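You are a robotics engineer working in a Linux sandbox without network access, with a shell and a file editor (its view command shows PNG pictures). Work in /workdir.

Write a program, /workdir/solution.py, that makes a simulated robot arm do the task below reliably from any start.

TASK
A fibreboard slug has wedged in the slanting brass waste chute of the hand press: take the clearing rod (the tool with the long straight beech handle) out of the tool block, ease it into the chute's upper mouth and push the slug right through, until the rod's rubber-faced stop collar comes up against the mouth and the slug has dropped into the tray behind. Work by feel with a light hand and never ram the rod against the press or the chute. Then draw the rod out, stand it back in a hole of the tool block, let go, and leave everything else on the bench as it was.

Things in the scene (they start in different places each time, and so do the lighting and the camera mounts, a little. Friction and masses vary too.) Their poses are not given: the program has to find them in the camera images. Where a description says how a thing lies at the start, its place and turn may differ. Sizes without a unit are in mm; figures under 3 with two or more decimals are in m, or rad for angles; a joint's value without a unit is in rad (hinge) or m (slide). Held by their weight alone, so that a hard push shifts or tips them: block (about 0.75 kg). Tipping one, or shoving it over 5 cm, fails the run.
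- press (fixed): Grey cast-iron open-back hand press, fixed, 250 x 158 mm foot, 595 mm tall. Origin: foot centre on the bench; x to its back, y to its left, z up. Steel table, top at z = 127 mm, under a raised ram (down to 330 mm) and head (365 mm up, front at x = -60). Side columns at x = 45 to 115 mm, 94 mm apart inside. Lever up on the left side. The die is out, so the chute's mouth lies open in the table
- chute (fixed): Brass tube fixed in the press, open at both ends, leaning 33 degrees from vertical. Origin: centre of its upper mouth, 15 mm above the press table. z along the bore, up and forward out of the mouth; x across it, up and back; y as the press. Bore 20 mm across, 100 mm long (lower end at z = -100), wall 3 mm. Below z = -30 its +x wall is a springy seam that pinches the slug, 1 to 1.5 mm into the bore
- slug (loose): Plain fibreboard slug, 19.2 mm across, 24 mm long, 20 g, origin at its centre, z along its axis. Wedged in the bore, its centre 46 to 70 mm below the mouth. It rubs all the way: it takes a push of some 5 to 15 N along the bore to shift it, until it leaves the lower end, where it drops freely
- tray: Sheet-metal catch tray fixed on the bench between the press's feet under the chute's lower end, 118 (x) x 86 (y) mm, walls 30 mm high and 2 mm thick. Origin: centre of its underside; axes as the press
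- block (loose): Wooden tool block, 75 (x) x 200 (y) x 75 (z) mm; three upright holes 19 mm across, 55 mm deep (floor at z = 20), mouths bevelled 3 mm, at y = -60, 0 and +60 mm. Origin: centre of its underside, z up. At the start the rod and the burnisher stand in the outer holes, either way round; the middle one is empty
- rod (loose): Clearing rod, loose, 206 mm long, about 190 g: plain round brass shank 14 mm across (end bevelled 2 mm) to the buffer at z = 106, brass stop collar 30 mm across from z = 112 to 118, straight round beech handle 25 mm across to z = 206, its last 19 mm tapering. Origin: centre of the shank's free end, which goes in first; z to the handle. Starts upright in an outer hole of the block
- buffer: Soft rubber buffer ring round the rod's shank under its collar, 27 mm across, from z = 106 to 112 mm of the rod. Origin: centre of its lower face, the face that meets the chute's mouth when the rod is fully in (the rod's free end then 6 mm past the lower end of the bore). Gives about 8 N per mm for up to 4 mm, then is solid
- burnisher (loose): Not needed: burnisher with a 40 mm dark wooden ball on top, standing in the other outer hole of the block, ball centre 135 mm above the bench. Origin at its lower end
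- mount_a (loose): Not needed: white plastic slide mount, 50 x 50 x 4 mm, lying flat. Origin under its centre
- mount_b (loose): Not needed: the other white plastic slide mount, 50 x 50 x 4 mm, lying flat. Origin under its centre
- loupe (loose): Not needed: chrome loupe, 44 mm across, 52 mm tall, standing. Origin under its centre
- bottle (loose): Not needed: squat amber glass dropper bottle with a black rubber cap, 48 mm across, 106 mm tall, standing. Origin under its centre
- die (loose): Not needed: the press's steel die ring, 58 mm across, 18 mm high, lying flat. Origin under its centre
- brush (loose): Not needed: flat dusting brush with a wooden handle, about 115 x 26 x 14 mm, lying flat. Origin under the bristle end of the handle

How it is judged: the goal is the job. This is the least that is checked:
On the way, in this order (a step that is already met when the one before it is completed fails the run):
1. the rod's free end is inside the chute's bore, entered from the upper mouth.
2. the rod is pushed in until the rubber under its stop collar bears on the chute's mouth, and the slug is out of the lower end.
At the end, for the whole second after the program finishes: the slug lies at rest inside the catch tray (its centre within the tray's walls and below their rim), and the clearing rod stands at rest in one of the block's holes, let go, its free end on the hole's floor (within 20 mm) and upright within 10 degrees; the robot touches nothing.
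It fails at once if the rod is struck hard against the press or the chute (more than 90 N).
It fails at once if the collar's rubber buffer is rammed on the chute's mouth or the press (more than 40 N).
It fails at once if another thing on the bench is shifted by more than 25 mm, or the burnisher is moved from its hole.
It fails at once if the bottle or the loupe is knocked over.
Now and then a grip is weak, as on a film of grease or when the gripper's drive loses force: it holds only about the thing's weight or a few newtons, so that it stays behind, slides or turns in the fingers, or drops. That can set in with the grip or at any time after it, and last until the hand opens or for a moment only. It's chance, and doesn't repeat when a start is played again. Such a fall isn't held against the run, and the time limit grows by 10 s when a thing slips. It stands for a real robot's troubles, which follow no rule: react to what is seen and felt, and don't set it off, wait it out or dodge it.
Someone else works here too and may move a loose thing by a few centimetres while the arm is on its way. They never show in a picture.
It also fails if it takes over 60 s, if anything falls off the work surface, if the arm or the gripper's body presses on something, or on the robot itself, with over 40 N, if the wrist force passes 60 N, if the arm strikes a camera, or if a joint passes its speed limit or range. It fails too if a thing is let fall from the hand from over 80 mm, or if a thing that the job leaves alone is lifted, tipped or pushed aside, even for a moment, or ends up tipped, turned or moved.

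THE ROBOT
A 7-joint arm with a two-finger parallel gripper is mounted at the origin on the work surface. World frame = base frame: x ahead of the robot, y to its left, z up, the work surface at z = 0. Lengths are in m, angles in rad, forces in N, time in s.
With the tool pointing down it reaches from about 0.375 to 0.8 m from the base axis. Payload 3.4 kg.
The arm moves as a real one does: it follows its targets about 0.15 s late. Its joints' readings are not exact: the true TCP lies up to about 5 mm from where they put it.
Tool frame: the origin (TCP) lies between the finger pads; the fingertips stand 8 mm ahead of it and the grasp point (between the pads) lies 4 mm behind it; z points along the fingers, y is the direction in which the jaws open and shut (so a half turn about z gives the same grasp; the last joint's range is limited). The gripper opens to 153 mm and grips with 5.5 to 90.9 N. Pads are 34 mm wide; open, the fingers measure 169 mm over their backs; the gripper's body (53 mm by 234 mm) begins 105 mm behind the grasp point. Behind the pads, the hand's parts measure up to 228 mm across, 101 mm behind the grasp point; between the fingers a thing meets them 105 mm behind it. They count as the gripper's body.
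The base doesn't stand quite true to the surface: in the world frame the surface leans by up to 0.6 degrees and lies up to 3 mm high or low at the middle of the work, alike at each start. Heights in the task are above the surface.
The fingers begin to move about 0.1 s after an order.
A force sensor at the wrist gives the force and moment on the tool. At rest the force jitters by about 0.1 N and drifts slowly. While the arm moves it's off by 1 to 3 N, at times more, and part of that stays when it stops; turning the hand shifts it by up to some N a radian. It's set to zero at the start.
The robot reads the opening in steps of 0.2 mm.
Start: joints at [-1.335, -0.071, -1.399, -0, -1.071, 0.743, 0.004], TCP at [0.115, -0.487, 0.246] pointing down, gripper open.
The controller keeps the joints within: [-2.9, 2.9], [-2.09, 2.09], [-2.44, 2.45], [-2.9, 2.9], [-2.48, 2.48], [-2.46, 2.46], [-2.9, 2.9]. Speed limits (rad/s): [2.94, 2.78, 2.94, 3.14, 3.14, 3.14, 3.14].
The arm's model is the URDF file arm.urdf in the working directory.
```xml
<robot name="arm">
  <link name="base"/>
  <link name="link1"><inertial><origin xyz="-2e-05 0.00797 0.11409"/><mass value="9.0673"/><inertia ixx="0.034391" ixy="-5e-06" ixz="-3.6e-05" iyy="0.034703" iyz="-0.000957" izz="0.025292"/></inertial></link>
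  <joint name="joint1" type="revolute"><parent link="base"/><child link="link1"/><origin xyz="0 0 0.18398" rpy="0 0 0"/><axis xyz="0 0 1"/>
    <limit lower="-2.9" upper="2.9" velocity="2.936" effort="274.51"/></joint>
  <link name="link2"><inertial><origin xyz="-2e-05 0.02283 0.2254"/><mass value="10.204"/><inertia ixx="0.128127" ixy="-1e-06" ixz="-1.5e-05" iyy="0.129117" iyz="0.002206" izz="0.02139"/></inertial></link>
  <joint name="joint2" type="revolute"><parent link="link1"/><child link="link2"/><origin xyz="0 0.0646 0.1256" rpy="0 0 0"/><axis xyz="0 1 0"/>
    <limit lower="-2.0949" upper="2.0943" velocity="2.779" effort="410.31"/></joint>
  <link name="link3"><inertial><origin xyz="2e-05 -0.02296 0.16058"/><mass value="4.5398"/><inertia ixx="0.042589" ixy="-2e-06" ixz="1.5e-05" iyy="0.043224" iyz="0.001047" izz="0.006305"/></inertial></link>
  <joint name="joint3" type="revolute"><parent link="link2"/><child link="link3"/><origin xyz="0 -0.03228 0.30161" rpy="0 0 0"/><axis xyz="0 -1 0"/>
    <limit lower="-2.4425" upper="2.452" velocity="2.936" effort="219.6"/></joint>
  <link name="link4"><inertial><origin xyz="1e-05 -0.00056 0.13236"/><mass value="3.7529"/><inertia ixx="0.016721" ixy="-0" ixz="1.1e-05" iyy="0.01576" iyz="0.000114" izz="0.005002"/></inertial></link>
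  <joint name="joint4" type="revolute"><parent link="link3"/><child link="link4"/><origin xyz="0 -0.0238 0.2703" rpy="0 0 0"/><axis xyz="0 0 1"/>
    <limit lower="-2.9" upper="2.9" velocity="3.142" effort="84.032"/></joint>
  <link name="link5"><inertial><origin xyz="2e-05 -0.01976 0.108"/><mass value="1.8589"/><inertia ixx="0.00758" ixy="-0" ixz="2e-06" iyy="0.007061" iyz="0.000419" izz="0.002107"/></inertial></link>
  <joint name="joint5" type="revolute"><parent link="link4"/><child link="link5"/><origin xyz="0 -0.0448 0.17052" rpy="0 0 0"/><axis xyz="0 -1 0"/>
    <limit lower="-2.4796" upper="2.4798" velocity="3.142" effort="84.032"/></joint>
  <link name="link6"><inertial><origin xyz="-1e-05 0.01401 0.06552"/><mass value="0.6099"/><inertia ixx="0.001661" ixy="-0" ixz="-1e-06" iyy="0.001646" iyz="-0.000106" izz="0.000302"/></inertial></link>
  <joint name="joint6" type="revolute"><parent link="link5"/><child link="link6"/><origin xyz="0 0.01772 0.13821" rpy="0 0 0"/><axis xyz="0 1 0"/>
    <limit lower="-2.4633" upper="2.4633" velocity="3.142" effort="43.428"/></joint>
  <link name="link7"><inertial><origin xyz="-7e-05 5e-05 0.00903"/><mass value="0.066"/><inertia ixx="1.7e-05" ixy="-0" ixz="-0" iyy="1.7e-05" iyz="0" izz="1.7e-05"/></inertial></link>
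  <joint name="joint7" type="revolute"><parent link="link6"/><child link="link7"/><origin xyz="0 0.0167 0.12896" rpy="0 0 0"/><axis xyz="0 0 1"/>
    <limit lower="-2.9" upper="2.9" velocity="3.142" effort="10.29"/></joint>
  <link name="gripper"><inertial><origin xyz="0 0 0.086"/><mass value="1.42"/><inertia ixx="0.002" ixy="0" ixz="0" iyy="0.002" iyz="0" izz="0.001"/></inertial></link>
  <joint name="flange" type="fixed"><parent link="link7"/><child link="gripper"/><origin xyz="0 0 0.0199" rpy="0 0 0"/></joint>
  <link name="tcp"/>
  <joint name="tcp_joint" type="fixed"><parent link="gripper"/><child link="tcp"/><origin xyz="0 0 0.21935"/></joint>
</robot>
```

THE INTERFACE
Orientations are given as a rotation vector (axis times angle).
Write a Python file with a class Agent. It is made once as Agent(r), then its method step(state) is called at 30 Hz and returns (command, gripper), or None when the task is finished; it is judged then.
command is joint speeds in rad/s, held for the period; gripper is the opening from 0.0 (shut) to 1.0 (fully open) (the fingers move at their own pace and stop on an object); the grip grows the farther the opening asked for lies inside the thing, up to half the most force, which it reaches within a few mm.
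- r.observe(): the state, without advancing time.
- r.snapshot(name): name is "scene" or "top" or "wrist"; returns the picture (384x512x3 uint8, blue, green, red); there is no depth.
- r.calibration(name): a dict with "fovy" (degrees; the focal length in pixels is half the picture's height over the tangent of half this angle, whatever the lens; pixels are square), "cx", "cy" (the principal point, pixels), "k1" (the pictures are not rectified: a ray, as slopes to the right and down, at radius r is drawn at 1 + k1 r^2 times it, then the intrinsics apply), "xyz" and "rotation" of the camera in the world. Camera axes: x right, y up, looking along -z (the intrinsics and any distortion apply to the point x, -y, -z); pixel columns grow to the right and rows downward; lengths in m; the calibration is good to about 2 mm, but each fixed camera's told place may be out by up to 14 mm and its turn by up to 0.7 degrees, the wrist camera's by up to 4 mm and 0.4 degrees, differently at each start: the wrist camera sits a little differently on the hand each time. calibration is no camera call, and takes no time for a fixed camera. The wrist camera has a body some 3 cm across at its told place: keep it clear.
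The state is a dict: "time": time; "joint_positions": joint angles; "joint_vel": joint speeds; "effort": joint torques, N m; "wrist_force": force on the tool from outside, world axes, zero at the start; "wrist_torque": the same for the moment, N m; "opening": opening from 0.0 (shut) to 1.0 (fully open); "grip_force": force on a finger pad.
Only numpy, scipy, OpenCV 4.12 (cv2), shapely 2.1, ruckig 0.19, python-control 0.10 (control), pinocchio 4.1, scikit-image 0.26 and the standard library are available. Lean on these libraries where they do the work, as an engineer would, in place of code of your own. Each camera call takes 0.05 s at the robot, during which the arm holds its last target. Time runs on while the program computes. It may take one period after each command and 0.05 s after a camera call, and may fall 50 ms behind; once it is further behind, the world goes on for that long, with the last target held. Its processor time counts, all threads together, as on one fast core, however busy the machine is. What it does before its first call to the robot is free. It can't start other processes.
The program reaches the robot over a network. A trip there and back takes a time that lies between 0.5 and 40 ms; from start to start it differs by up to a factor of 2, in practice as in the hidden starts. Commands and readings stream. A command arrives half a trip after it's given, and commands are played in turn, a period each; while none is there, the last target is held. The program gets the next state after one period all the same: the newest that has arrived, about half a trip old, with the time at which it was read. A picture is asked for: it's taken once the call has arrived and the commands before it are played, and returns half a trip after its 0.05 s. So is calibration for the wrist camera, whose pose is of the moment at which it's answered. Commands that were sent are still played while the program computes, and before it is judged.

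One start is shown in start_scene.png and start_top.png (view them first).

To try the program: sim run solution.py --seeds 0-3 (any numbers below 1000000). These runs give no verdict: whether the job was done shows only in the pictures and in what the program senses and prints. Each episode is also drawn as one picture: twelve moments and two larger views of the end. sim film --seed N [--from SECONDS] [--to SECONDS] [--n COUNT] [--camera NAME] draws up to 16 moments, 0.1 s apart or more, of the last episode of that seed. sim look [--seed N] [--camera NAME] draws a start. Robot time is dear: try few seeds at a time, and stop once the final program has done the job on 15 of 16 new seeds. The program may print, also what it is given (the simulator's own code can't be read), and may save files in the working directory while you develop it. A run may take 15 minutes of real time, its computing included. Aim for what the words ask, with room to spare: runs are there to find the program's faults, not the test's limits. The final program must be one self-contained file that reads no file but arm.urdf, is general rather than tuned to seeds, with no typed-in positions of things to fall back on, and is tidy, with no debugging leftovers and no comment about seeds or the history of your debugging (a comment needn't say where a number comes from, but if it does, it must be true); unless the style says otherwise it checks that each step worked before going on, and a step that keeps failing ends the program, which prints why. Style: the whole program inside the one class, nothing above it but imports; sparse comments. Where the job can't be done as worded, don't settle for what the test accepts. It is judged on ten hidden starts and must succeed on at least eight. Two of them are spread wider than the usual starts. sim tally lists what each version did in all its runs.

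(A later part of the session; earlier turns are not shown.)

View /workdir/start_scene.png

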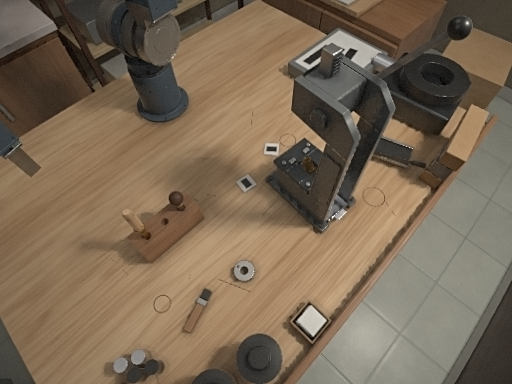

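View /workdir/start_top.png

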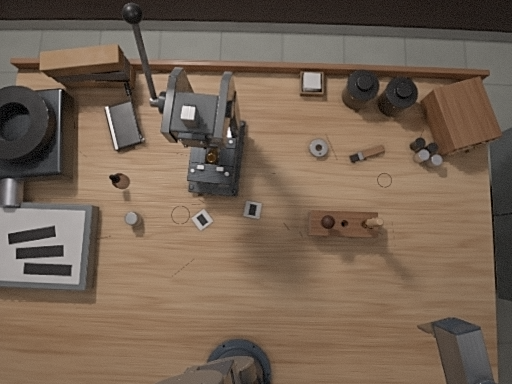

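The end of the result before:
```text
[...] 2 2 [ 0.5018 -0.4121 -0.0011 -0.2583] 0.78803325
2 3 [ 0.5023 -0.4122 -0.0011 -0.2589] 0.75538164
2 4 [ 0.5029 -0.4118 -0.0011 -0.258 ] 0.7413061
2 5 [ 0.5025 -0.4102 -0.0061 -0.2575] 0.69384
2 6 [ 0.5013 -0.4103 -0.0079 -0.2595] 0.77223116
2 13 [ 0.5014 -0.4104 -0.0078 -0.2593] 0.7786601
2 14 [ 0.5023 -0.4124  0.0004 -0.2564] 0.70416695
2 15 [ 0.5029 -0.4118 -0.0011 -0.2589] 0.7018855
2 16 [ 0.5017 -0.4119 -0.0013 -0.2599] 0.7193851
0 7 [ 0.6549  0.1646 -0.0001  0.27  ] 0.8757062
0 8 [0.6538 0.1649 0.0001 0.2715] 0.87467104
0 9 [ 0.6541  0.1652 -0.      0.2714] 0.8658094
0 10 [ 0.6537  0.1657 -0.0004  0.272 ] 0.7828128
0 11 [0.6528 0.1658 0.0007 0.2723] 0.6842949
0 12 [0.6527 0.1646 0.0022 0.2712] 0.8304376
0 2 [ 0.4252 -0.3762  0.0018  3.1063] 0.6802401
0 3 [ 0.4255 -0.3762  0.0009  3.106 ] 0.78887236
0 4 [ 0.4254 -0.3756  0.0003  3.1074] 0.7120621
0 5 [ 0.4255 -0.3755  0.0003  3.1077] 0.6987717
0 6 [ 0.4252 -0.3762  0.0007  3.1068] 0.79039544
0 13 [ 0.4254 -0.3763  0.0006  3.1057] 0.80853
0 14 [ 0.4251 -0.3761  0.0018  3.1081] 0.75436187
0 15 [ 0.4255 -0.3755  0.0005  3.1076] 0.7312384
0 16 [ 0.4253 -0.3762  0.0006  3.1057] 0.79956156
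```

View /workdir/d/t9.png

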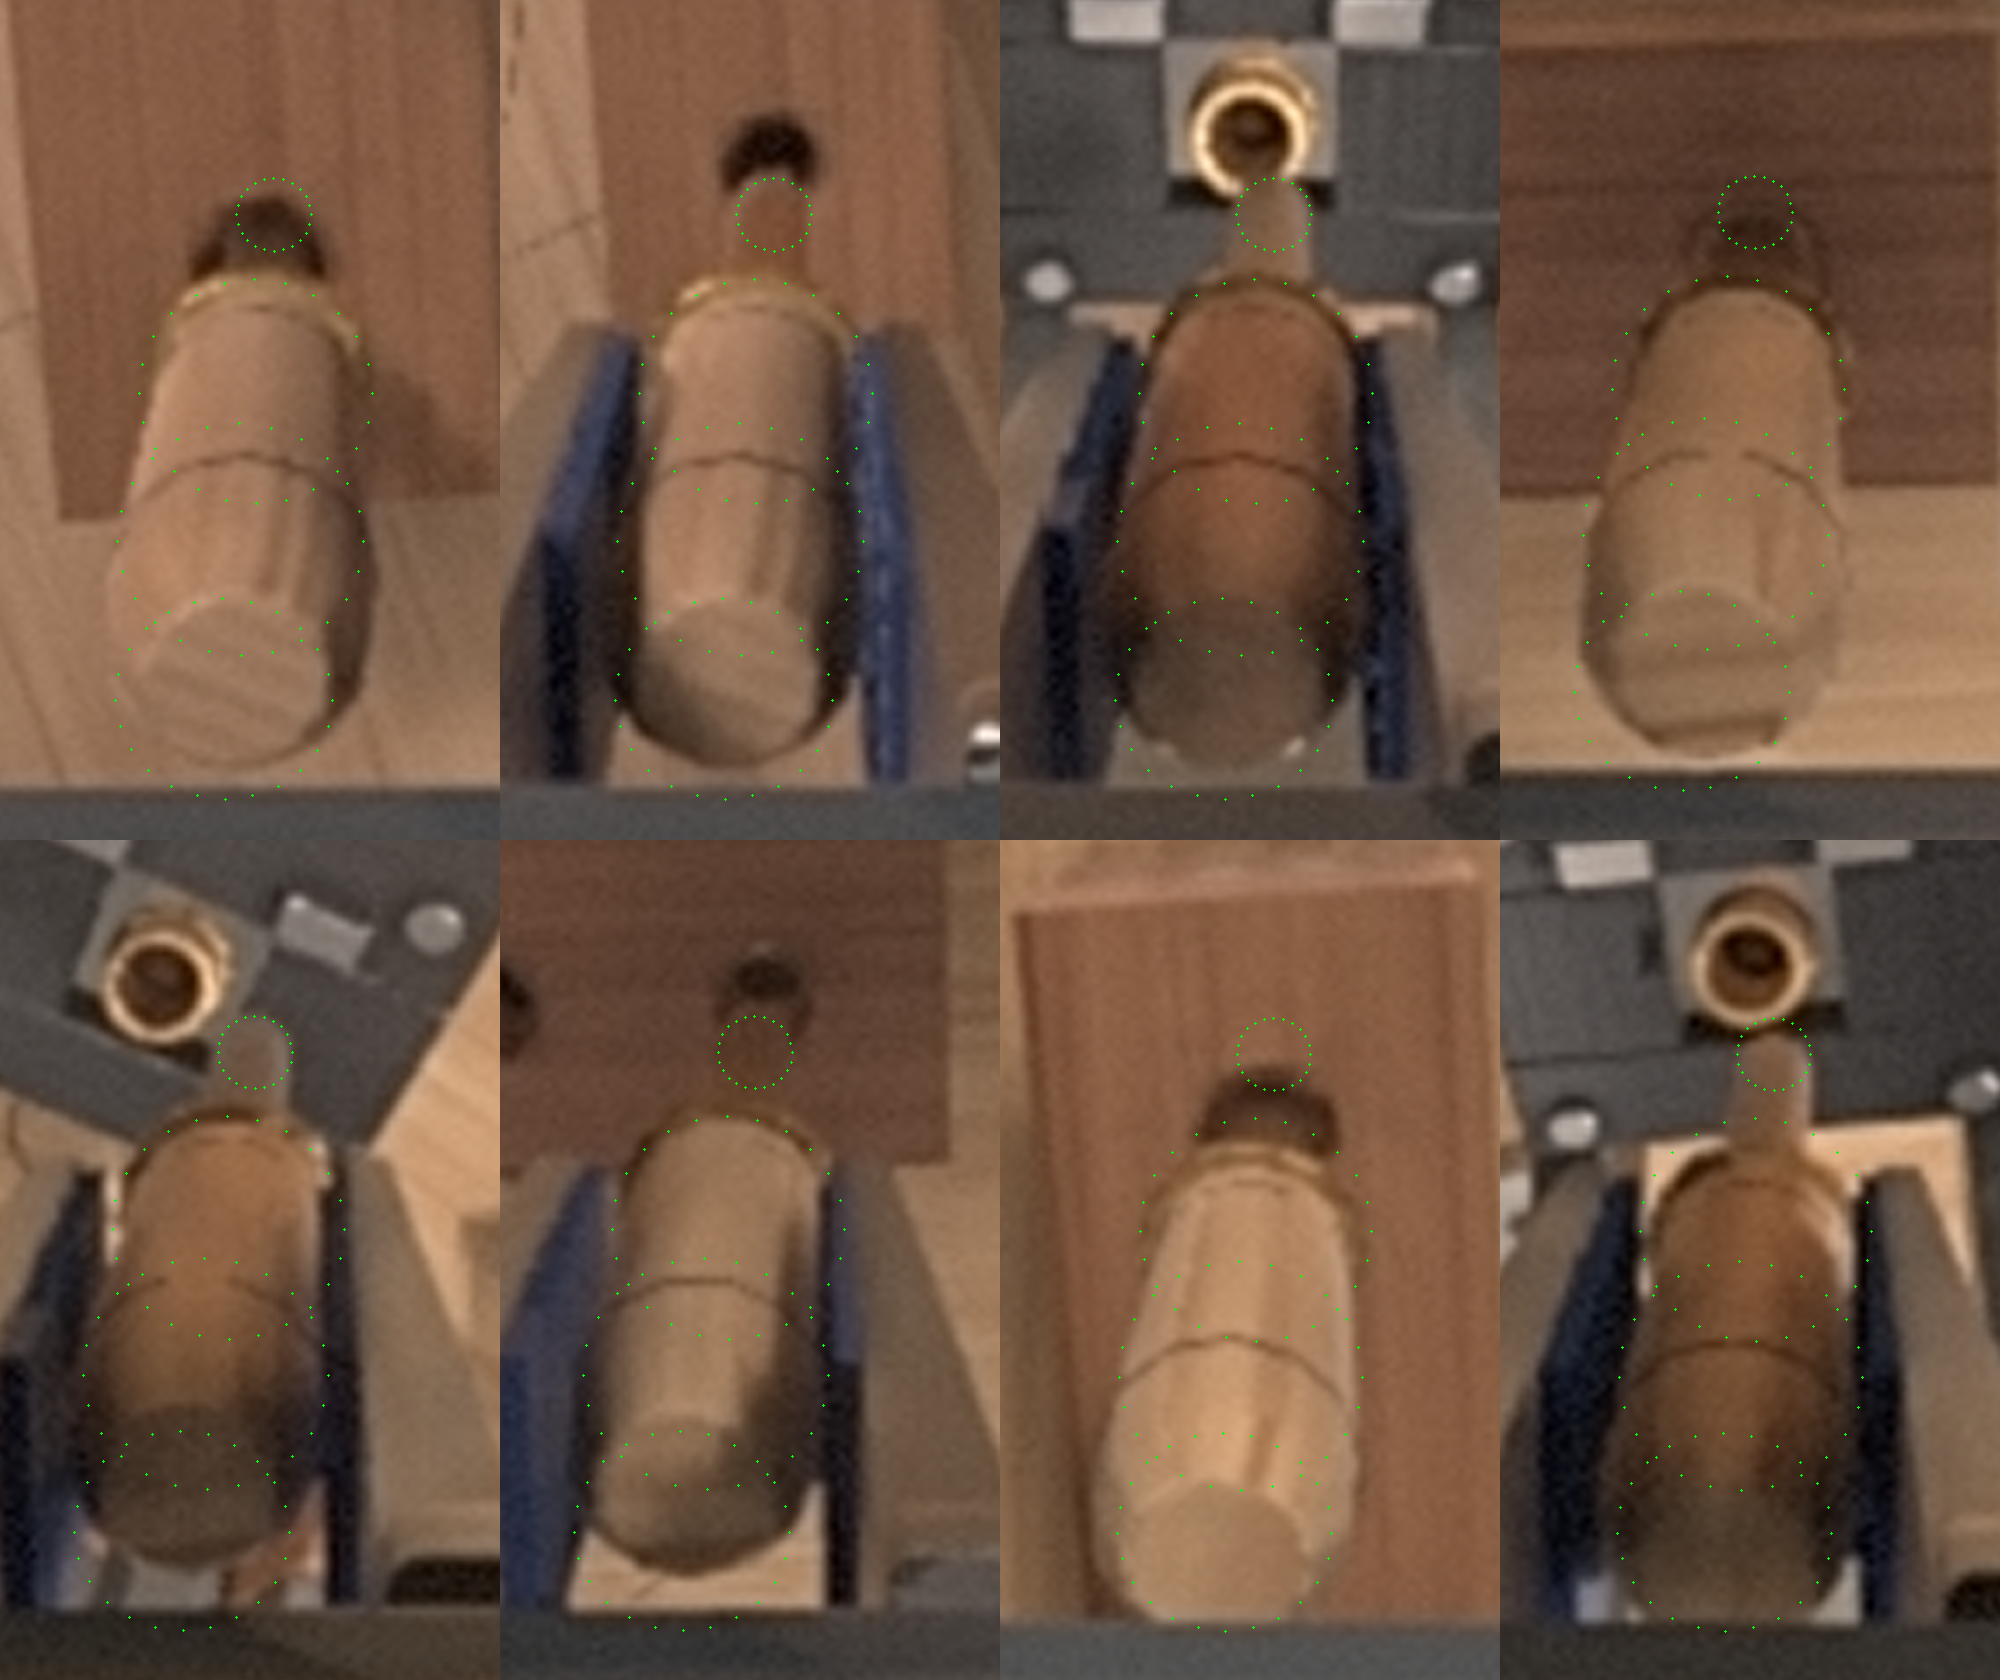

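```bash
cd /workdir; cp solution.py v1.py; cat > new.txt <<'E'
from types import SimpleNamespace

import cv2
import numpy as np
import pinocchio as pin


class Agent:
    """Clears the press's chute with the rod and stands the rod back in its block.

    A place is (x, y, z, yaw). The frames of the rod (at its tip) and of the bores (at their mouths) have z
    pointing the way the rod goes in. Methods that move the arm are generators of joint targets.
    """

    DT = 1 / 30
    UP = np.array([0.0, 0.0, 1.0])
    DOWNWARD = np.diag([1.0, -1.0, -1.0])
    STROKE = 0.153
    OPEN, SHUT = 0.45, 0.08
    LEAN = np.radians(33)
    MOUTH = np.array([-0.035, 0.0, 0.142])
    HOLE = np.array([0.0, -0.06, 0.075])  # the block's +y is taken to point at the burnisher
    HOLE_DEPTH = 0.055
    SHANK = 0.106
    GRIP = 0.155  # from the TCP to the rod's tip
    NUDGES = [(0, 0), (0, 0), (0.0025, 0), (-0.0025, 0), (0, 0.0025), (0, -0.0025)]
    TONE = np.array([[0.25, 0.5, 0.25], [0, -2.5, 2.5], [-1.5, 1.5, 0]], np.float32)  # brightness and two tints

    class Failed(Exception):
        pass

    class Lost(Exception):
        pass

    def __init__(self, r):
        cv2.setNumThreads(1)
        self.r = r
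        self.model = pin.buildModelFromUrdf("arm.urdf")
        self.data = self.model.createData()
        self.tcp = self.model.getFrameId("tcp")
        self.state = r.observe()
        self.q = np.array(self.state["joint_positions"])
        self.jaws = self.OPEN
        self.held = None  # the rod's frame in the tool's
        self.over = self.hole  # the bore that the rod would rest in if it left the hand
        self.cleared = False
        self.job = self.run()

    def step(self, state):
        self.state = state
        try:
            lost = self.held is not None and not self.gripping()
            target = self.job.throw(self.Lost()) if lost else next(self.job)
        except StopIteration:
            return None
        except self.Failed as why:
            self.say(f"stopped: {why}")
            return None
        speed = (target - self.q) / self.DT
        speed /= max(1, (abs(speed) / (0.85 * self.model.velocityLimit)).max())
        self.q = self.q + speed * self.DT
        return speed, self.jaws

@say
    # The job

    def run(self):
        self.calibrate_wrist()
        self.survey()
        for _ in range(6):
            try:
                if self.over is None:
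                    yield from self.pick_up_rod()
                else:
                    if self.over == self.hole:
                        yield from self.take_rod()
                    else:
                        yield from self.retake_in_chute()
                    if self.over == self.chute or not self.cleared and (yield from self.enter_chute()):
                        yield from self.push_through()
                        yield from self.draw_out()
                yield from self.stand_rod()
                if self.cleared:
                    self.say("done")
                    return
            except self.Lost:
                self.say("the rod has left the hand")
                self.held = None
                self.jaws = self.OPEN
                yield from self.wait(0.5)
        raise self.Failed("the rod keeps slipping")

    def take_rod(self):
        self.jaws = self.OPEN
        yield from self.travel(self.plan_hole())
        self.find_block()
        for _ in range(4):
            before = self.hole()
            yield from self.line(before * self.shift(z=-0.175))
            self.find_block()
            if np.linalg.norm(self.hole().translation[:2] - before.translation[:2]) < 0.008:
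                break
        else:
            raise self.Failed("the block does not stay in one place")
        for _ in range(4):
            yield from self.grasp(self.hole() * self.shift(z=self.HOLE_DEPTH - self.GRIP))
            yield from self.line(self.shift(z=0.03) * self.fk(self.q))
            if self.grip_is_sound():
                yield from self.line(self.shift(z=0.06) * self.fk(self.q), settle=False)
                return
            yield from self.feed(self.hole(), self.HOLE_DEPTH - 0.006, 0.04, 5)
        raise self.Failed("the rod stays behind in the block")

    def grasp(self, pose):
        self.held = None
        self.jaws = self.OPEN
        if self.state["opening"] < 0.3:
            yield from self.wait(0.3)
        yield from self.line(pose)
        self.jaws = self.SHUT
        yield from self.wait(0.6)
        self.q = np.array(self.state["joint_positions"])
        if not self.gripping():
            self.over = None
            raise self.Lost
        self.held = self.shift(z=self.GRIP)
        self.find_rod()
        self.as_grasped = self.held

    def gripping(self):
        return self.state["opening"] * self.STROKE > 0.0135

    def grip_is_sound(self, play=0.006):
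        self.find_rod()
        slip = np.linalg.norm(self.held.translation - self.as_grasped.translation)
        sound = slip < play and self.state["grip_force"] > 30
        if not sound:
            self.say(f"poor grip: {self.state['grip_force']:.0f} N, the rod has moved by {slip * 1000:.0f} mm")
        return sound

    def enter_chute(self):
        """True once the tip is in the bore, False if the rod has to be gripped afresh first."""
        self.over = None
        yield from self.travel(self.ik(self.aimed(self.chute(), -0.07), self.at_chute))
        self.find_press(0.05)
        for nudge in self.NUDGES:
            if not self.grip_is_sound(0.015):
                return False
            yield from self.line(self.aimed(self.chute(), -0.018))
            if not self.grip_is_sound(0.015):
                return False
            self.find_press(0.01)
            if (yield from self.ease_in(self.chute() * self.shift(*nudge))):
                self.over = self.chute
                return True
        raise self.Failed("the rod does not find the chute's mouth")

    def ease_in(self, bore):
        yield from self.line(self.aimed(bore, -0.008))
        yield from self.tare()
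        if (yield from self.feed(bore, 0.008, 0.009, 4)):
            return True
        self.say(f"the tip met the rim at {self.depth(bore) * 1000:.0f} mm")
        yield from self.feed(bore, self.depth(bore) - 0.015, 0.04, 20)
        yield from self.settle()
        return False

    def push_through(self):
        bore, drag = self.chute(), 0
        for _ in range(4):
            if self.depth(bore) > 0.088:
                break
            yield from self.feed(bore, 0.097, 0.025, 27)
            drag = self.resistance
            if not self.grip_is_sound() and self.depth(bore) < 0.088:
                yield from self.regrip_in_chute(self.depth(bore))
        else:
            raise self.Failed("the slug does not give way")
        for _ in range(3):
            free = yield from self.feed(bore, self.SHANK + 0.009, 0.006, np.clip(drag + 6, 12, 25))
            yield from self.wait(0.3)
            sound = self.grip_is_sound()
            seated = not free and self.depth(bore) > self.SHANK - 0.006
            if seated:
                self.say(f"collar on the mouth at {self.depth(bore) * 1000:.1f} mm with {self.resistance:.0f} N,"
                         f" after a push of {drag:.0f} N")
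                self.cleared = True
            if not sound:
                yield from self.regrip_in_chute(self.SHANK)
            if seated:
                return
            drag = self.resistance
        raise self.Failed("the collar does not come up against the mouth")

    def regrip_in_chute(self, depth):
        # Let go, the handle sinks within the bore's play.
        sag = 0.003 + (0.003 * (self.GRIP - depth) / max(depth, 0.03) if depth < 0.085 else 0)
        lower = self.turn("z", self.press[3]) @ [-np.cos(self.LEAN), 0, -np.sin(self.LEAN)]
        yield from self.grasp(self.shift(*sag * lower) * self.chute() * self.shift(z=depth - self.GRIP))
        yield from self.line(self.aimed(self.chute(), self.depth(self.chute()) - 0.003))

    def retake_in_chute(self):
        yield from self.regrip_in_chute(self.SHANK if self.cleared else 0.07)

    def draw_out(self):
        for _ in range(3):
            if not (yield from self.feed(self.chute(), 0.06, 0.07, 25)):
                break
            yield from self.wait(0.1)
            if self.grip_is_sound(0.01):
                if (yield from self.feed(self.chute(), -0.035, 0.09, 25)):
                    return
                break
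            yield from self.push_through()
        raise self.Failed("the rod does not come out of the chute")

    def stand_rod(self):
        yield from self.wait(0.2)
        self.find_rod()
        self.over = None
        yield from self.travel(self.plan_hole())
        for nudge in self.NUDGES:
            self.find_rod()
            self.find_block()
            yield from self.line(self.aimed(self.hole(), -0.018))
            self.over = self.hole
            self.find_rod()
            self.find_block()
            bore = self.hole() * self.shift(*nudge)
            if not (yield from self.ease_in(bore)):
                continue
            if (yield from self.feed(bore, self.HOLE_DEPTH - 0.007, 0.035, 6)):
                yield from self.feed(bore, self.HOLE_DEPTH + 0.014, 0.008, 3)
            self.find_rod()
            if abs(self.depth(bore) - self.HOLE_DEPTH) < 0.009:
                break
            yield from self.feed(bore, -0.03, 0.05, 10)
            yield from self.settle()
        else:
            raise self.Failed("the rod does not go into the block's hole")
        self.say(f"rod on the hole's floor at {self.depth(bore) * 1000:.1f} mm")
        self.held = None
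        self.jaws = self.OPEN
        yield from self.wait(0.5)
        yield from self.line(self.shift(z=0.095) * self.fk(self.q))
        if not self.rod_stands():
            raise self.Lost

    def pick_up_rod(self):
        raise self.Failed("the rod has fallen")
        yield

    def rod_stands(self):
        self.look()
        return True

    # Frames and planning

@shift
@turn
@chute
@hole
    def aimed(self, bore, depth):
        """The hand's pose that puts the rod on a bore's axis with its tip at that depth."""
        return bore * self.shift(z=depth) * (self.shift(z=self.GRIP) if self.held is None else self.held).inverse()

@depth
    def plan_chute(self):
        # The camera goes on the robot's side of the rod, away from the head, as far as the last joint allows.
        for roll in sorted(range(-28, 29, 4), key=abs):
            self.chute_roll = np.radians(roll)
            outer = self.ik(self.aimed(self.chute(), -0.07))
            inner = self.ik(self.aimed(self.chute(), self.SHANK), outer)
            if max(abs(outer[6]), abs(inner[6])) < 2.76:
                return outer
        raise self.Failed("the chute is out of the arm's range")

    def plan_hole(self):
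        """Turn the hand about the hole so that it is clear of the press and its camera sees the block."""
        burnisher = self.turn("z", self.block[3])[:, 1]

        def cost(yaw):
            self.hole_yaw = yaw
            above = self.aimed(self.hole(), -0.05)
            q = self.ik(above)
            down = self.ik(self.aimed(self.hole(), self.HOLE_DEPTH), q)
            gap = min(self.clearance(q, block=False), self.clearance(down, block=False))
            return (self.strain(q, above) + abs(q[6] - self.at_chute[6]) + 0.8 * abs(q - self.q).max()
                    + 200 * max(0, 0.07 - gap) + 30 * max(0, above.rotation[:, 0] @ burnisher - 0.1))

        self.hole_yaw = min(np.radians(np.arange(0, 360, 15)), key=cost)
        return self.ik(self.aimed(self.hole(), -0.05))

    def strain(self, q, pose):
        """A penalty for joints near their limits or short of the pose."""
        miss = np.linalg.norm(self.fk(q).translation - pose.translation)
        return 200 * max(0, (abs(q) + 0.22 - self.model.upperPositionLimit).max()) + 2000 * miss

@clearance
    # Motion

@fk
@hand
@ik
@ramp
@travel
    def line(self, goal, settle=True):
        start = self.fk(self.q)
        move, spin = goal.translation - start.translation, pin.log3(goal.rotation @ start.rotation.T)
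        length = np.linalg.norm(move) + 0.35 * np.linalg.norm(spin)
        for u in self.ramp(max(0.2, np.sqrt(12 * length))):
            yield self.ik(pin.SE3(pin.exp3(u * spin) @ start.rotation, start.translation + u * move), self.q)
        if settle:
            yield from self.settle()

@wait
    def settle(self):
        yield from self.wait(0.15)
        for _ in range(8):
            before = self.hand().translation
            yield from self.wait(0.1)
            if np.linalg.norm(self.hand().translation - before) < 0.0005:
                break

@tare
    def feed(self, bore, depth, speed, limit):
        """Slide the rod along a bore, yielding sideways; False if the resistance reaches the limit first."""
        rod = bore.actInv(self.fk(self.q) * self.held)
        tip, pace, self.resistance = rod.translation.copy(), 0.0, 0.0
        way = np.sign(depth - tip[2])
        while way * (depth - tip[2]) > 1e-6 and self.resistance < limit:
            force = bore.rotation.T @ (self.state["wrist_force"] - self.zero)
            side = np.linalg.norm(force[:2])
            if side > 2:
                tip[:2] += force[:2] / side * min(0.0006 * (side - 2), 0.006) * self.DT
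            self.resistance = max(self.resistance, -way * force[2])
            pace = min(speed, pace + 0.25 * self.DT)
            tip[2] += way * min(pace * self.DT, abs(depth - tip[2]))
            if self.resistance >= limit:
                tip[2] = self.depth(bore)
            yield self.ik(bore * pin.SE3(rod.rotation, tip) * self.held.inverse(), self.q)
        return self.resistance < limit

    # Finding things

    def calibrate_wrist(self):
        """Correct the camera's told place on the hand by where it sees the finger pads."""
        self.lens = self.r.calibration("wrist")
        self.mount = self.hand().actInv(self.told_pose(self.lens))
        image, pads = self.r.snapshot("wrist"), self.pad_outline()
        offset, share = self.fit(self.make_view(image, self.lens, self.mount),
                                 lambda x: self.moved(pads, self.shift(*x)), np.zeros(3), [0.004] * 3, (7, 5, 3, 2, 1.5))
        if share > 0.5:
            self.mount = self.shift(*-offset) * self.mount
        self.tabulate_holds(self.make_view(image, self.lens, self.mount))

    def survey(self):
        view = self.look("top")
        self.press, press_score = self.search(view, self.press_outline(False), (0.68, 0.0), (0.2, 0.36),
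                                              np.radians(np.arange(-48, 49, 4)), 0.003)
        yaws = np.radians(np.arange(-60, 61, 4))
        self.block, block_score = self.search(view, self.block_outline(False), (0.5, -0.15), (0.26, 0.5),
                                              np.r_[yaws, yaws + np.pi], 0.003)
        if min(press_score, block_score) < 0.25:
            raise self.Failed("the top camera does not show the press and the block")
        self.at_chute = self.plan_chute()

    def locate(self, name, outline, guess, reach):
        rows = outline(True)
        for _ in range(3):
            view = self.look()
            yaws = guess[3] + np.arange(-reach, reach + 1e-6, 0.005) * 7
            rough, _ = self.search(view, outline(False), guess, (reach, reach), yaws, 0.002)
            place, share = self.fit(view, lambda x: self.placed(rows, x), rough, [0.01, 0.01, 0.003, 0.1])
            if share > 0.5:
                return place
            reach += 0.03
        raise self.Failed(f"the wrist camera does not show the {name}")

    def find_press(self, reach):
        self.press = self.locate("press", self.press_outline, self.press, reach)

    def find_block(self):
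        self.block = self.locate("block", self.block_outline, self.block, 0.07)

    def hold(self, x):
        """The rod's frame in the tool's, from its offset across the pads, reach and swing, and two small errors."""
        across, reach, swing, aside, skew = x
        return pin.SE3(self.turn("y", -swing) @ self.turn("x", skew), np.array([across, aside, 0])) * self.shift(z=reach)

    def tabulate_holds(self, view):
        """For each way the rod can lie between the pads, where its rims fall in the wrist camera's edge maps."""
        swings = np.radians(np.r_[-9:10:1, 10:58:1.5])
        across, reach, swing = (a.ravel() for a in np.meshgrid(np.arange(-0.015, 0.0151, 0.00125),
                                                               np.arange(0.122, 0.21, 0.0025), swings))
        zero = np.zeros_like(swing)
        self.holds = np.c_[across, reach, swing, zero, zero]
        axis = np.c_[-np.sin(swing), zero, np.cos(swing)]
        rows = self.rod_outline(view.eye, np.c_[across, zero, zero] + reach[:, None] * axis, axis, False)
        pixels, normal = self.normals(view, rows)
        sector = np.round(np.arctan2(normal[..., 1], normal[..., 0]) * 8 / np.pi).astype(int)
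        layer = np.where(rows[..., 6] == 0, 16 + sector % 8, (sector + 8 * (rows[..., 6] < 0)) % 16)
        column, row = np.moveaxis(np.round(pixels).astype(int), -1, 0)
        self.hold_cells = np.ravel_multi_index((layer, row, column), (24, *view.clear.shape), mode="clip")

    def find_rod(self):
        view = self.look("hand")
        tone = cv2.transform(np.log(view.light), self.TONE)
        slopes = [cv2.Sobel(tone, -1, *d, scale=1 / 8) for d in ((1, 0), (0, 1))]
        maps = [self.edge_map(slopes, k * np.pi / 8, 1, 0.03) for k in range(16)]
        maps = np.array(maps + [maps[k] + maps[k + 8] for k in range(8)])
        maps[:, view.clear == 0] = 0.2
        scores = maps.ravel()[self.hold_cells].mean(1)

        def outline(x):
            rod = self.hold(x)
            return self.rod_outline(view.eye, rod.translation, rod.rotation[:, 2], True)

        x, share = self.fit(view, outline, self.holds[scores.argmax()], [0.003, 0.006, 0.03, 0.001, 0.008], (2, 1.5, 1.5))
        self.held = self.hold(x)
        return self.holds[scores.argmax()], scores.max(), x, share, outline(x), view

    # Outlines: rows of point, tangent and sign (+1 if the left is the brighter side, -1 if darker, 0 if either).
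    # Their shapes are given in mm.

@lines
@circle
@moved
@placed
    def pad_outline(self):
        rows = []
        for side in (-1, 1):
            y = side * self.state["opening"] * self.STROKE * 500
            rows += [[x, y, 8, 1, 0, 0, 0] for x in np.linspace(-12, 13, 10)]
            for z in np.linspace(-22, 4, 10):
                rows += [[15.5, y, z, 0, 0, 1, 0], [-16, y + side * 3, z, 0, 0, 1, 0]]
        return np.array(rows) / [1000, 1000, 1000, 1, 1, 1, 1]

@press_outline
    def block_outline(self, fine):
        corners = [(37.5, -100), (37.5, 100), (-37.5, 100), (-37.5, -100), (37.5, -100)]
        parts = [self.lines(corners, 75, 0, 5 if fine else 15), self.circle((0, 0, 72), 9.5, 12, -1)]
        if not fine:
            parts += [self.circle((0, 60, 135), 20, 12, -1)]
        return np.vstack(parts)

    GROOVE, TOP = 179, 8

    def rod_outline(self, eye, tip, axis, fine):
        """The rod's rims, and its sides if fine, as seen from eye; tip and axis may be arrays of many."""
        arc = np.linspace(-1, 1, 9 if fine else 5)
        rims = [(1.5, 6.8, 0), (112, 15, 0), (118, 12.5, 0), (self.GROOVE - 1.5, 12.5, 1), (self.GROOVE + 1.5, 12.5, -1), (206, self.TOP, 0)]
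        marks = [(z, radius, angle, 0, sign) for z, radius, sign in rims for angle in arc]
        marks += [(206, self.TOP, np.pi + angle, 0, 0) for angle in arc]
        sides = [(z, 7) for z in range(6, 50, 6)] + [(z, 12.5) for z in range(122, 187, 10)] if fine else [(15, 7)]
        marks += [(z, radius, angle, 1, 0) for z, radius in sides for angle in (-1.45, 1.45)]
        z, radius, angle, lengthwise, sign = np.array(marks).T[..., None]
        tip, axis = tip[..., None, :], axis[..., None, :]
        aside = np.cross(axis, eye - tip)
        aside /= np.linalg.norm(aside, axis=-1, keepdims=True)
        facing = np.cross(aside, axis)
        points = tip + (radius * (np.cos(angle) * facing + np.sin(angle) * aside) - z * axis) / 1000
        tangents = np.where(lengthwise, axis, np.cos(angle) * aside - np.sin(angle) * facing)
        return np.concatenate([points, tangents, np.broadcast_to(sign, points[..., :1].shape)], -1)

    # Pictures

@told_pose
    @staticmethod
    def make_view(image, lens, pose):
        return SimpleNamespace(light=cv2.GaussianBlur(image.astype(np.float32) + 12, (0, 0), 0.6),
                               clear=np.pad(np.ones(np.subtract(image.shape[:2], 4), np.float32), 2),
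                               focal=image.shape[0] / 2 / np.tan(np.radians(lens["fovy"]) / 2),
                               centre=np.array([lens["cx"], lens["cy"]]), k1=lens["k1"],
                               eye=pose.translation.copy(), axes=pose.rotation.copy())

    def look(self, camera="wrist"):
        """A picture with its geometry; "hand" is the wrist camera in the tool's frame, for looking at the rod."""
        if camera in ("top", "scene"):
            lens = self.r.calibration(camera)
            return self.make_view(self.r.snapshot(camera), lens, self.told_pose(lens))
        view = self.make_view(self.r.snapshot("wrist"), self.lens, self.mount)
        self.state = self.r.observe()
        view.clear[int(self.project(view, np.array([0.038, 0, 0]))[1]):] = 0
        if camera == "hand":
            return view
        half = self.state["opening"] * self.STROKE / 2
        solids = [[(x, side * (half + y), z) for x in (-0.019, 0.019) for y in (-0.002, 0.013) for z in (0.01, -0.1)]
                  for side in (-1, 1)]
        if self.held is not None:
            solids += [[self.held.act(np.array([x, y, -z])) for x in (-r, r) for y in (-r, r) for z in ends]
                       for r, ends in ((0.009, (0, 0.11)), (0.016, (0.11, 0.206)))]
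        for corners in solids:
            cv2.fillConvexPoly(view.clear, cv2.convexHull(self.project(view, np.array(corners)).astype(np.int32)), 0)
        pose = self.hand() * self.mount
        view.eye, view.axes = pose.translation.copy(), pose.rotation.copy()
        return view

@project
@sample
@normals
@strength
    def edge_map(self, slopes, angle, sign, contrast):
        """How clearly, from 0 to 1, each pixel lies on an edge whose normal points at that angle."""
        c, s = np.cos(angle), np.sin(angle)
        across, along = (cv2.addWeighted(slopes[0], a, slopes[1], b, 0) for a, b in ((c, s), (-s, c)))
        edge = np.maximum(self.strength(across, sign) - self.strength(along, 0), 0)
        return cv2.GaussianBlur(edge / (edge + contrast), (0, 0), 0.6)

    def search(self, view, outline, centre, reach, yaws, cell):
        """The best place on the bench for an outline within reach of centre, and its score."""
        rim = int(np.linalg.norm(outline[:, :2], axis=1).max() / cell) + 2
        nx, ny = (int(r / cell) for r in reach)
        grid = np.zeros((2 * (nx + rim) + 1, 2 * (ny + rim) + 1, 3))
        grid[..., 0] = centre[0] + cell * np.arange(-nx - rim, nx + rim + 1)[:, None]
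        grid[..., 1] = centre[1] + cell * np.arange(-ny - rim, ny + rim + 1)
        levels = np.round(outline[:, 2] / 0.005).astype(int)
        tone, slopes, clear, maps = cv2.transform(np.log(view.light), self.TONE), {}, {}, {}
        for level in set(levels):
            pixels = self.project(view, grid + level * 0.005 * self.UP)
            flat, clear[level] = self.sample(tone, pixels), self.sample(view.clear, pixels) > 0.99
            slopes[level] = [cv2.Sobel(flat, -1, *d, scale=1 / 8) for d in ((0, 1), (1, 0))]

        def response(level, sector, sign):
            if (level, sector, sign) not in maps:
                edges = self.edge_map(slopes[level], (sector + 4) * np.pi / 8, sign, 0.05)
                maps[level, sector, sign] = np.where(clear[level], edges, 0.2)
            return maps[level, sector, sign]

        best = (-1, None)
        for yaw in yaws:
            rows = self.placed(outline, np.array([0, 0, 0, yaw]))
            sectors = np.round(np.arctan2(rows[:, 4], rows[:, 3]) * 8 / np.pi).astype(int) % np.where(rows[:, 6], 16, 8)
            total = np.zeros((2 * nx + 1, 2 * ny + 1), np.float32)
            for (i, j), *key in zip(np.round(rows[:, :2] / cell).astype(int) + rim, levels, sectors, rows[:, 6]):
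                total += response(*key)[i:i + 2 * nx + 1, j:j + 2 * ny + 1]
            _, peak, _, (j, i) = cv2.minMaxLoc(total)
            if peak > best[0]:
                best = (peak, np.r_[grid[i + rim, j + rim], yaw])
        return best[1], best[0] / len(outline)

@fit
E
python - <<'E'
import re
s=open('/workdir/v1.py').read()
def get(m):
    return re.search(r'((    @staticmethod\n)?    def '+m.group(1)+r'\(.*?\n(        .*\n|\n)*)',s).group(1).rstrip('\n')+'\n'
t=re.sub(r'^@(\w+)$',get,open('/workdir/new.txt').read(),flags=re.M).rstrip()+'\n'
def R(a,b):
    global t
    assert a in t,a
    t=t.replace(a,b)
R('''            q += move / max(1, abs(move).max() / 0.3)
        return q''','''            q += move / max(1, abs(move).max() / 0.3)
        if seed is None:
            q[6] = (q[6] + np.pi) % (2 * np.pi) - np.pi
        return q''')
R('''        print("travel", share, best[0], wanted, goal.round(2))\n''','')
R('''np.sqrt(surge.max()))))\n''','''np.sqrt(surge.max()))))\n        yield from self.settle()\n''')
R(', prior=None):','):')
R('        prior = x.copy() if prior is None else prior\n','')
R('(prior - x)','(guess - x)')
R('            trust = np.clip(peaks[pick] / 0.04 - 0.5, 0, 1) * self.visible(view, pixels)','            seen = self.sample(view.clear, pixels[None])[0] > 0.99\n            trust = np.clip(peaks[pick] / 0.04 - 0.5, 0, 1) * seen')
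R('np.mean(trust * (abs(offset - jac @ move) < 0.8))','np.sum(trust * (abs(offset - jac @ move) < 0.8)) / max(seen.sum(), 0.6 * len(seen))')
open('/workdir/solution.py','w').write(t)
E
cat >> u.py <<'E'
def restore(a,s):
    for k,v in s[2].items(): setattr(a,k,pin.SE3(v) if getattr(v,'shape',0)==(4,4) else v)
    class R:
        def observe(_): return s[2]['state']
        def snapshot(_,c): return s[1]
        def calibration(_,c): return s[3]
    a.r=R()
E
cat > a7.py <<'E'
from u import *
import sys,time
out=[]
for n in '201':
    a,L,S=load(n); a.GROOVE=float(sys.argv[1]); a.TOP=float(sys.argv[2]); restore(a,S[3]); t=time.time(); a.tabulate_holds(a.look('hand')); print(time.time()-t, a.look('hand').clear[:,200].sum())
    for i in range(5,len(S)-2):
        restore(a,S[i]); t=time.time(); h,sc,x,sh,o,v=a.find_rod(); v.image=S[i][1]
        print(n,i,h[:3]*[1e3,1e3,57.3],round(sc,2),(x*[1e3,1e3,57.3,1e3,57.3]).round(1),round(sh,2),(a.held.translation*1e3).round(1),round(time.time()-t,2))
        out.append(label(draw(a,v,o,60,4,(243,218))[:,120:360],f'{n}:{i}'))
cv2.imwrite('d/t9.png',tile(out,8))
E
python a7.py 179 8
```

View /workdir/d/t9.png

```text
1.965547800064087 271.0
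2 5 [ -1.25   149.5     -1.0001] 0.45 [ -1.3 148.8  -1.2   0.6  -0.3] 0.58 [  1.7   1.3 148.8] 0.18
2 6 [ 13.75   194.5      6.0004] 0.48 [ 14.  195.1   5.8  -0.    0.1] 0.56 [ -5.8  -0.2 194.1] 0.17
2 7 [  1.25 159.5    0.  ] 0.52 [  1.  157.9   0.3   0.2  -0. ] 0.66 [  0.2   0.3 157.9] 0.12
2 8 [  3.75   169.5      4.0003] 0.56 [  4.3 170.7   3.4  -0.   -0. ] 0.54 [ -5.7  -0.  170.4] 0.12
2 9 [  6.25   174.5      3.0002] 0.56 [  5.4 171.9   2.7   0.   -0.1] 0.68 [ -2.6   0.2 171.7] 0.12
2 10 [  3.75   164.5     -2.0001] 0.55 [  3.3 163.4  -1.6  -0.    0. ] 0.62 [  7.9  -0.1 163.3] 0.14
2 11 [  3.75   167.       1.0001] 0.51 [  4.2 167.1   0.6  -0.2   0.1] 0.68 [  2.4  -0.4 167. ] 0.13
2 12 [  3.75   169.5      4.0003] 0.54 [  4.2 169.7   3.4   0.1   0. ] 0.47 [ -6.    0.1 169.3] 0.13
2 13 [ 10.     182.       6.0004] 0.48 [  9.2 179.9   6.2   0.3  -0.3] 0.52 [-10.1   1.  178.9] 0.12
2 14 [  1.25   159.5      1.0001] 0.49 [  1.  158.2   0.8   0.4  -0.1] 0.72 [ -1.2   0.8 158.2] 0.13
1.4168298244476318 270.0
0 5 [  2.5    159.5     -2.0001] 0.48 [  2.1 158.1  -2.3   0.5  -0. ] 0.59 [  8.4   0.6 158. ] 0.14
0 6 [  2.5 169.5   0. ] 0.45 [  2.  168.6   0.1   0.7  -0.1] 0.7 [  1.6   0.9 168.6] 0.12
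0 7 [ -1.25   159.5     -1.0001] 0.46 [ -1.  160.6  -0.6   0.6   0.1] 0.62 [  0.7   0.4 160.6] 0.12
0 8 [ -0.     159.5      2.0001] 0.5 [ -0.4 158.5   1.6   0.5   0. ] 0.55 [ -4.7   0.5 158.4] 0.12
0 9 [  3.75   172.       1.0001] 0.48 [  4.4 174.4   1.7   0.7  -0.1] 0.67 [ -0.8   0.8 174.3] 0.12
0 10 [-15.     204.5     -9.0007] 0.5 [-14.8 202.6  -9.    0.2   0.1] 0.47 [ 16.8  -0.1 200.1] 0.13
0 11 [  5. 172.   0.] 0.47 [  4.1 170.6  -0.4   0.6   0. ] 0.71 [  5.2   0.6 170.5] 0.13
0 12 [ -1.25   157.       2.0001] 0.54 [ -0.3 159.3   2.    0.6   0. ] 0.68 [ -5.9   0.6 159.2] 0.12
0 13 [  2.5    169.5      1.0001] 0.48 [  2.1 168.6   1.2   0.6   0.1] 0.69 [ -1.4   0.2 168.6] 0.12
0 14 [  3.75   172.       2.0001] 0.49 [  4.  173.2   2.2   0.5  -0. ] 0.64 [ -2.7   0.7 173.1] 0.13
1.40321946144104 270.0
1 5 [ -3.75   132.      -7.0005] 0.45 [ -3.6 132.7  -6.7  -0.3   0. ] 0.43 [ 11.9  -0.4 131.8] 0.14
1 6 [ 11.25   174.5      2.0001] 0.46 [ 10.7 173.3   2.    0.5   0. ] 0.57 [  4.7   0.4 173.2] 0.12
1 7 [  1.25 144.5    0.  ] 0.49 [  2.3 147.5   0.3  -0.1   0.1] 0.73 [  1.6  -0.2 147.5] 0.13
1 8 [  5.     159.5      4.0003] 0.49 [  4.4 158.    4.3   0.5   0. ] 0.62 [ -7.5   0.5 157.6] 0.18
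1 9 [ 13.75   179.5      4.0003] 0.49 [ 13.7 179.5   4.5   0.3   0. ] 0.56 [ -0.3   0.2 179. ] 0.18
1 10 [ 15.     184.5      6.0004] 0.51 [ 14.7 185.    5.8   0.2  -0.1] 0.44 [ -4.1   0.4 184. ] 0.18
1 11 [ 11.25   174.5      2.0001] 0.44 [ 10.5 172.    1.4   0.5   0.1] 0.55 [  6.5   0.3 172. ] 0.18
1 12 [  7.5    164.5      1.0001] 0.4 [  7.  164.2   0.4   0.4   0.1] 0.55 [  5.8  -0.  164.1] 0.18
```

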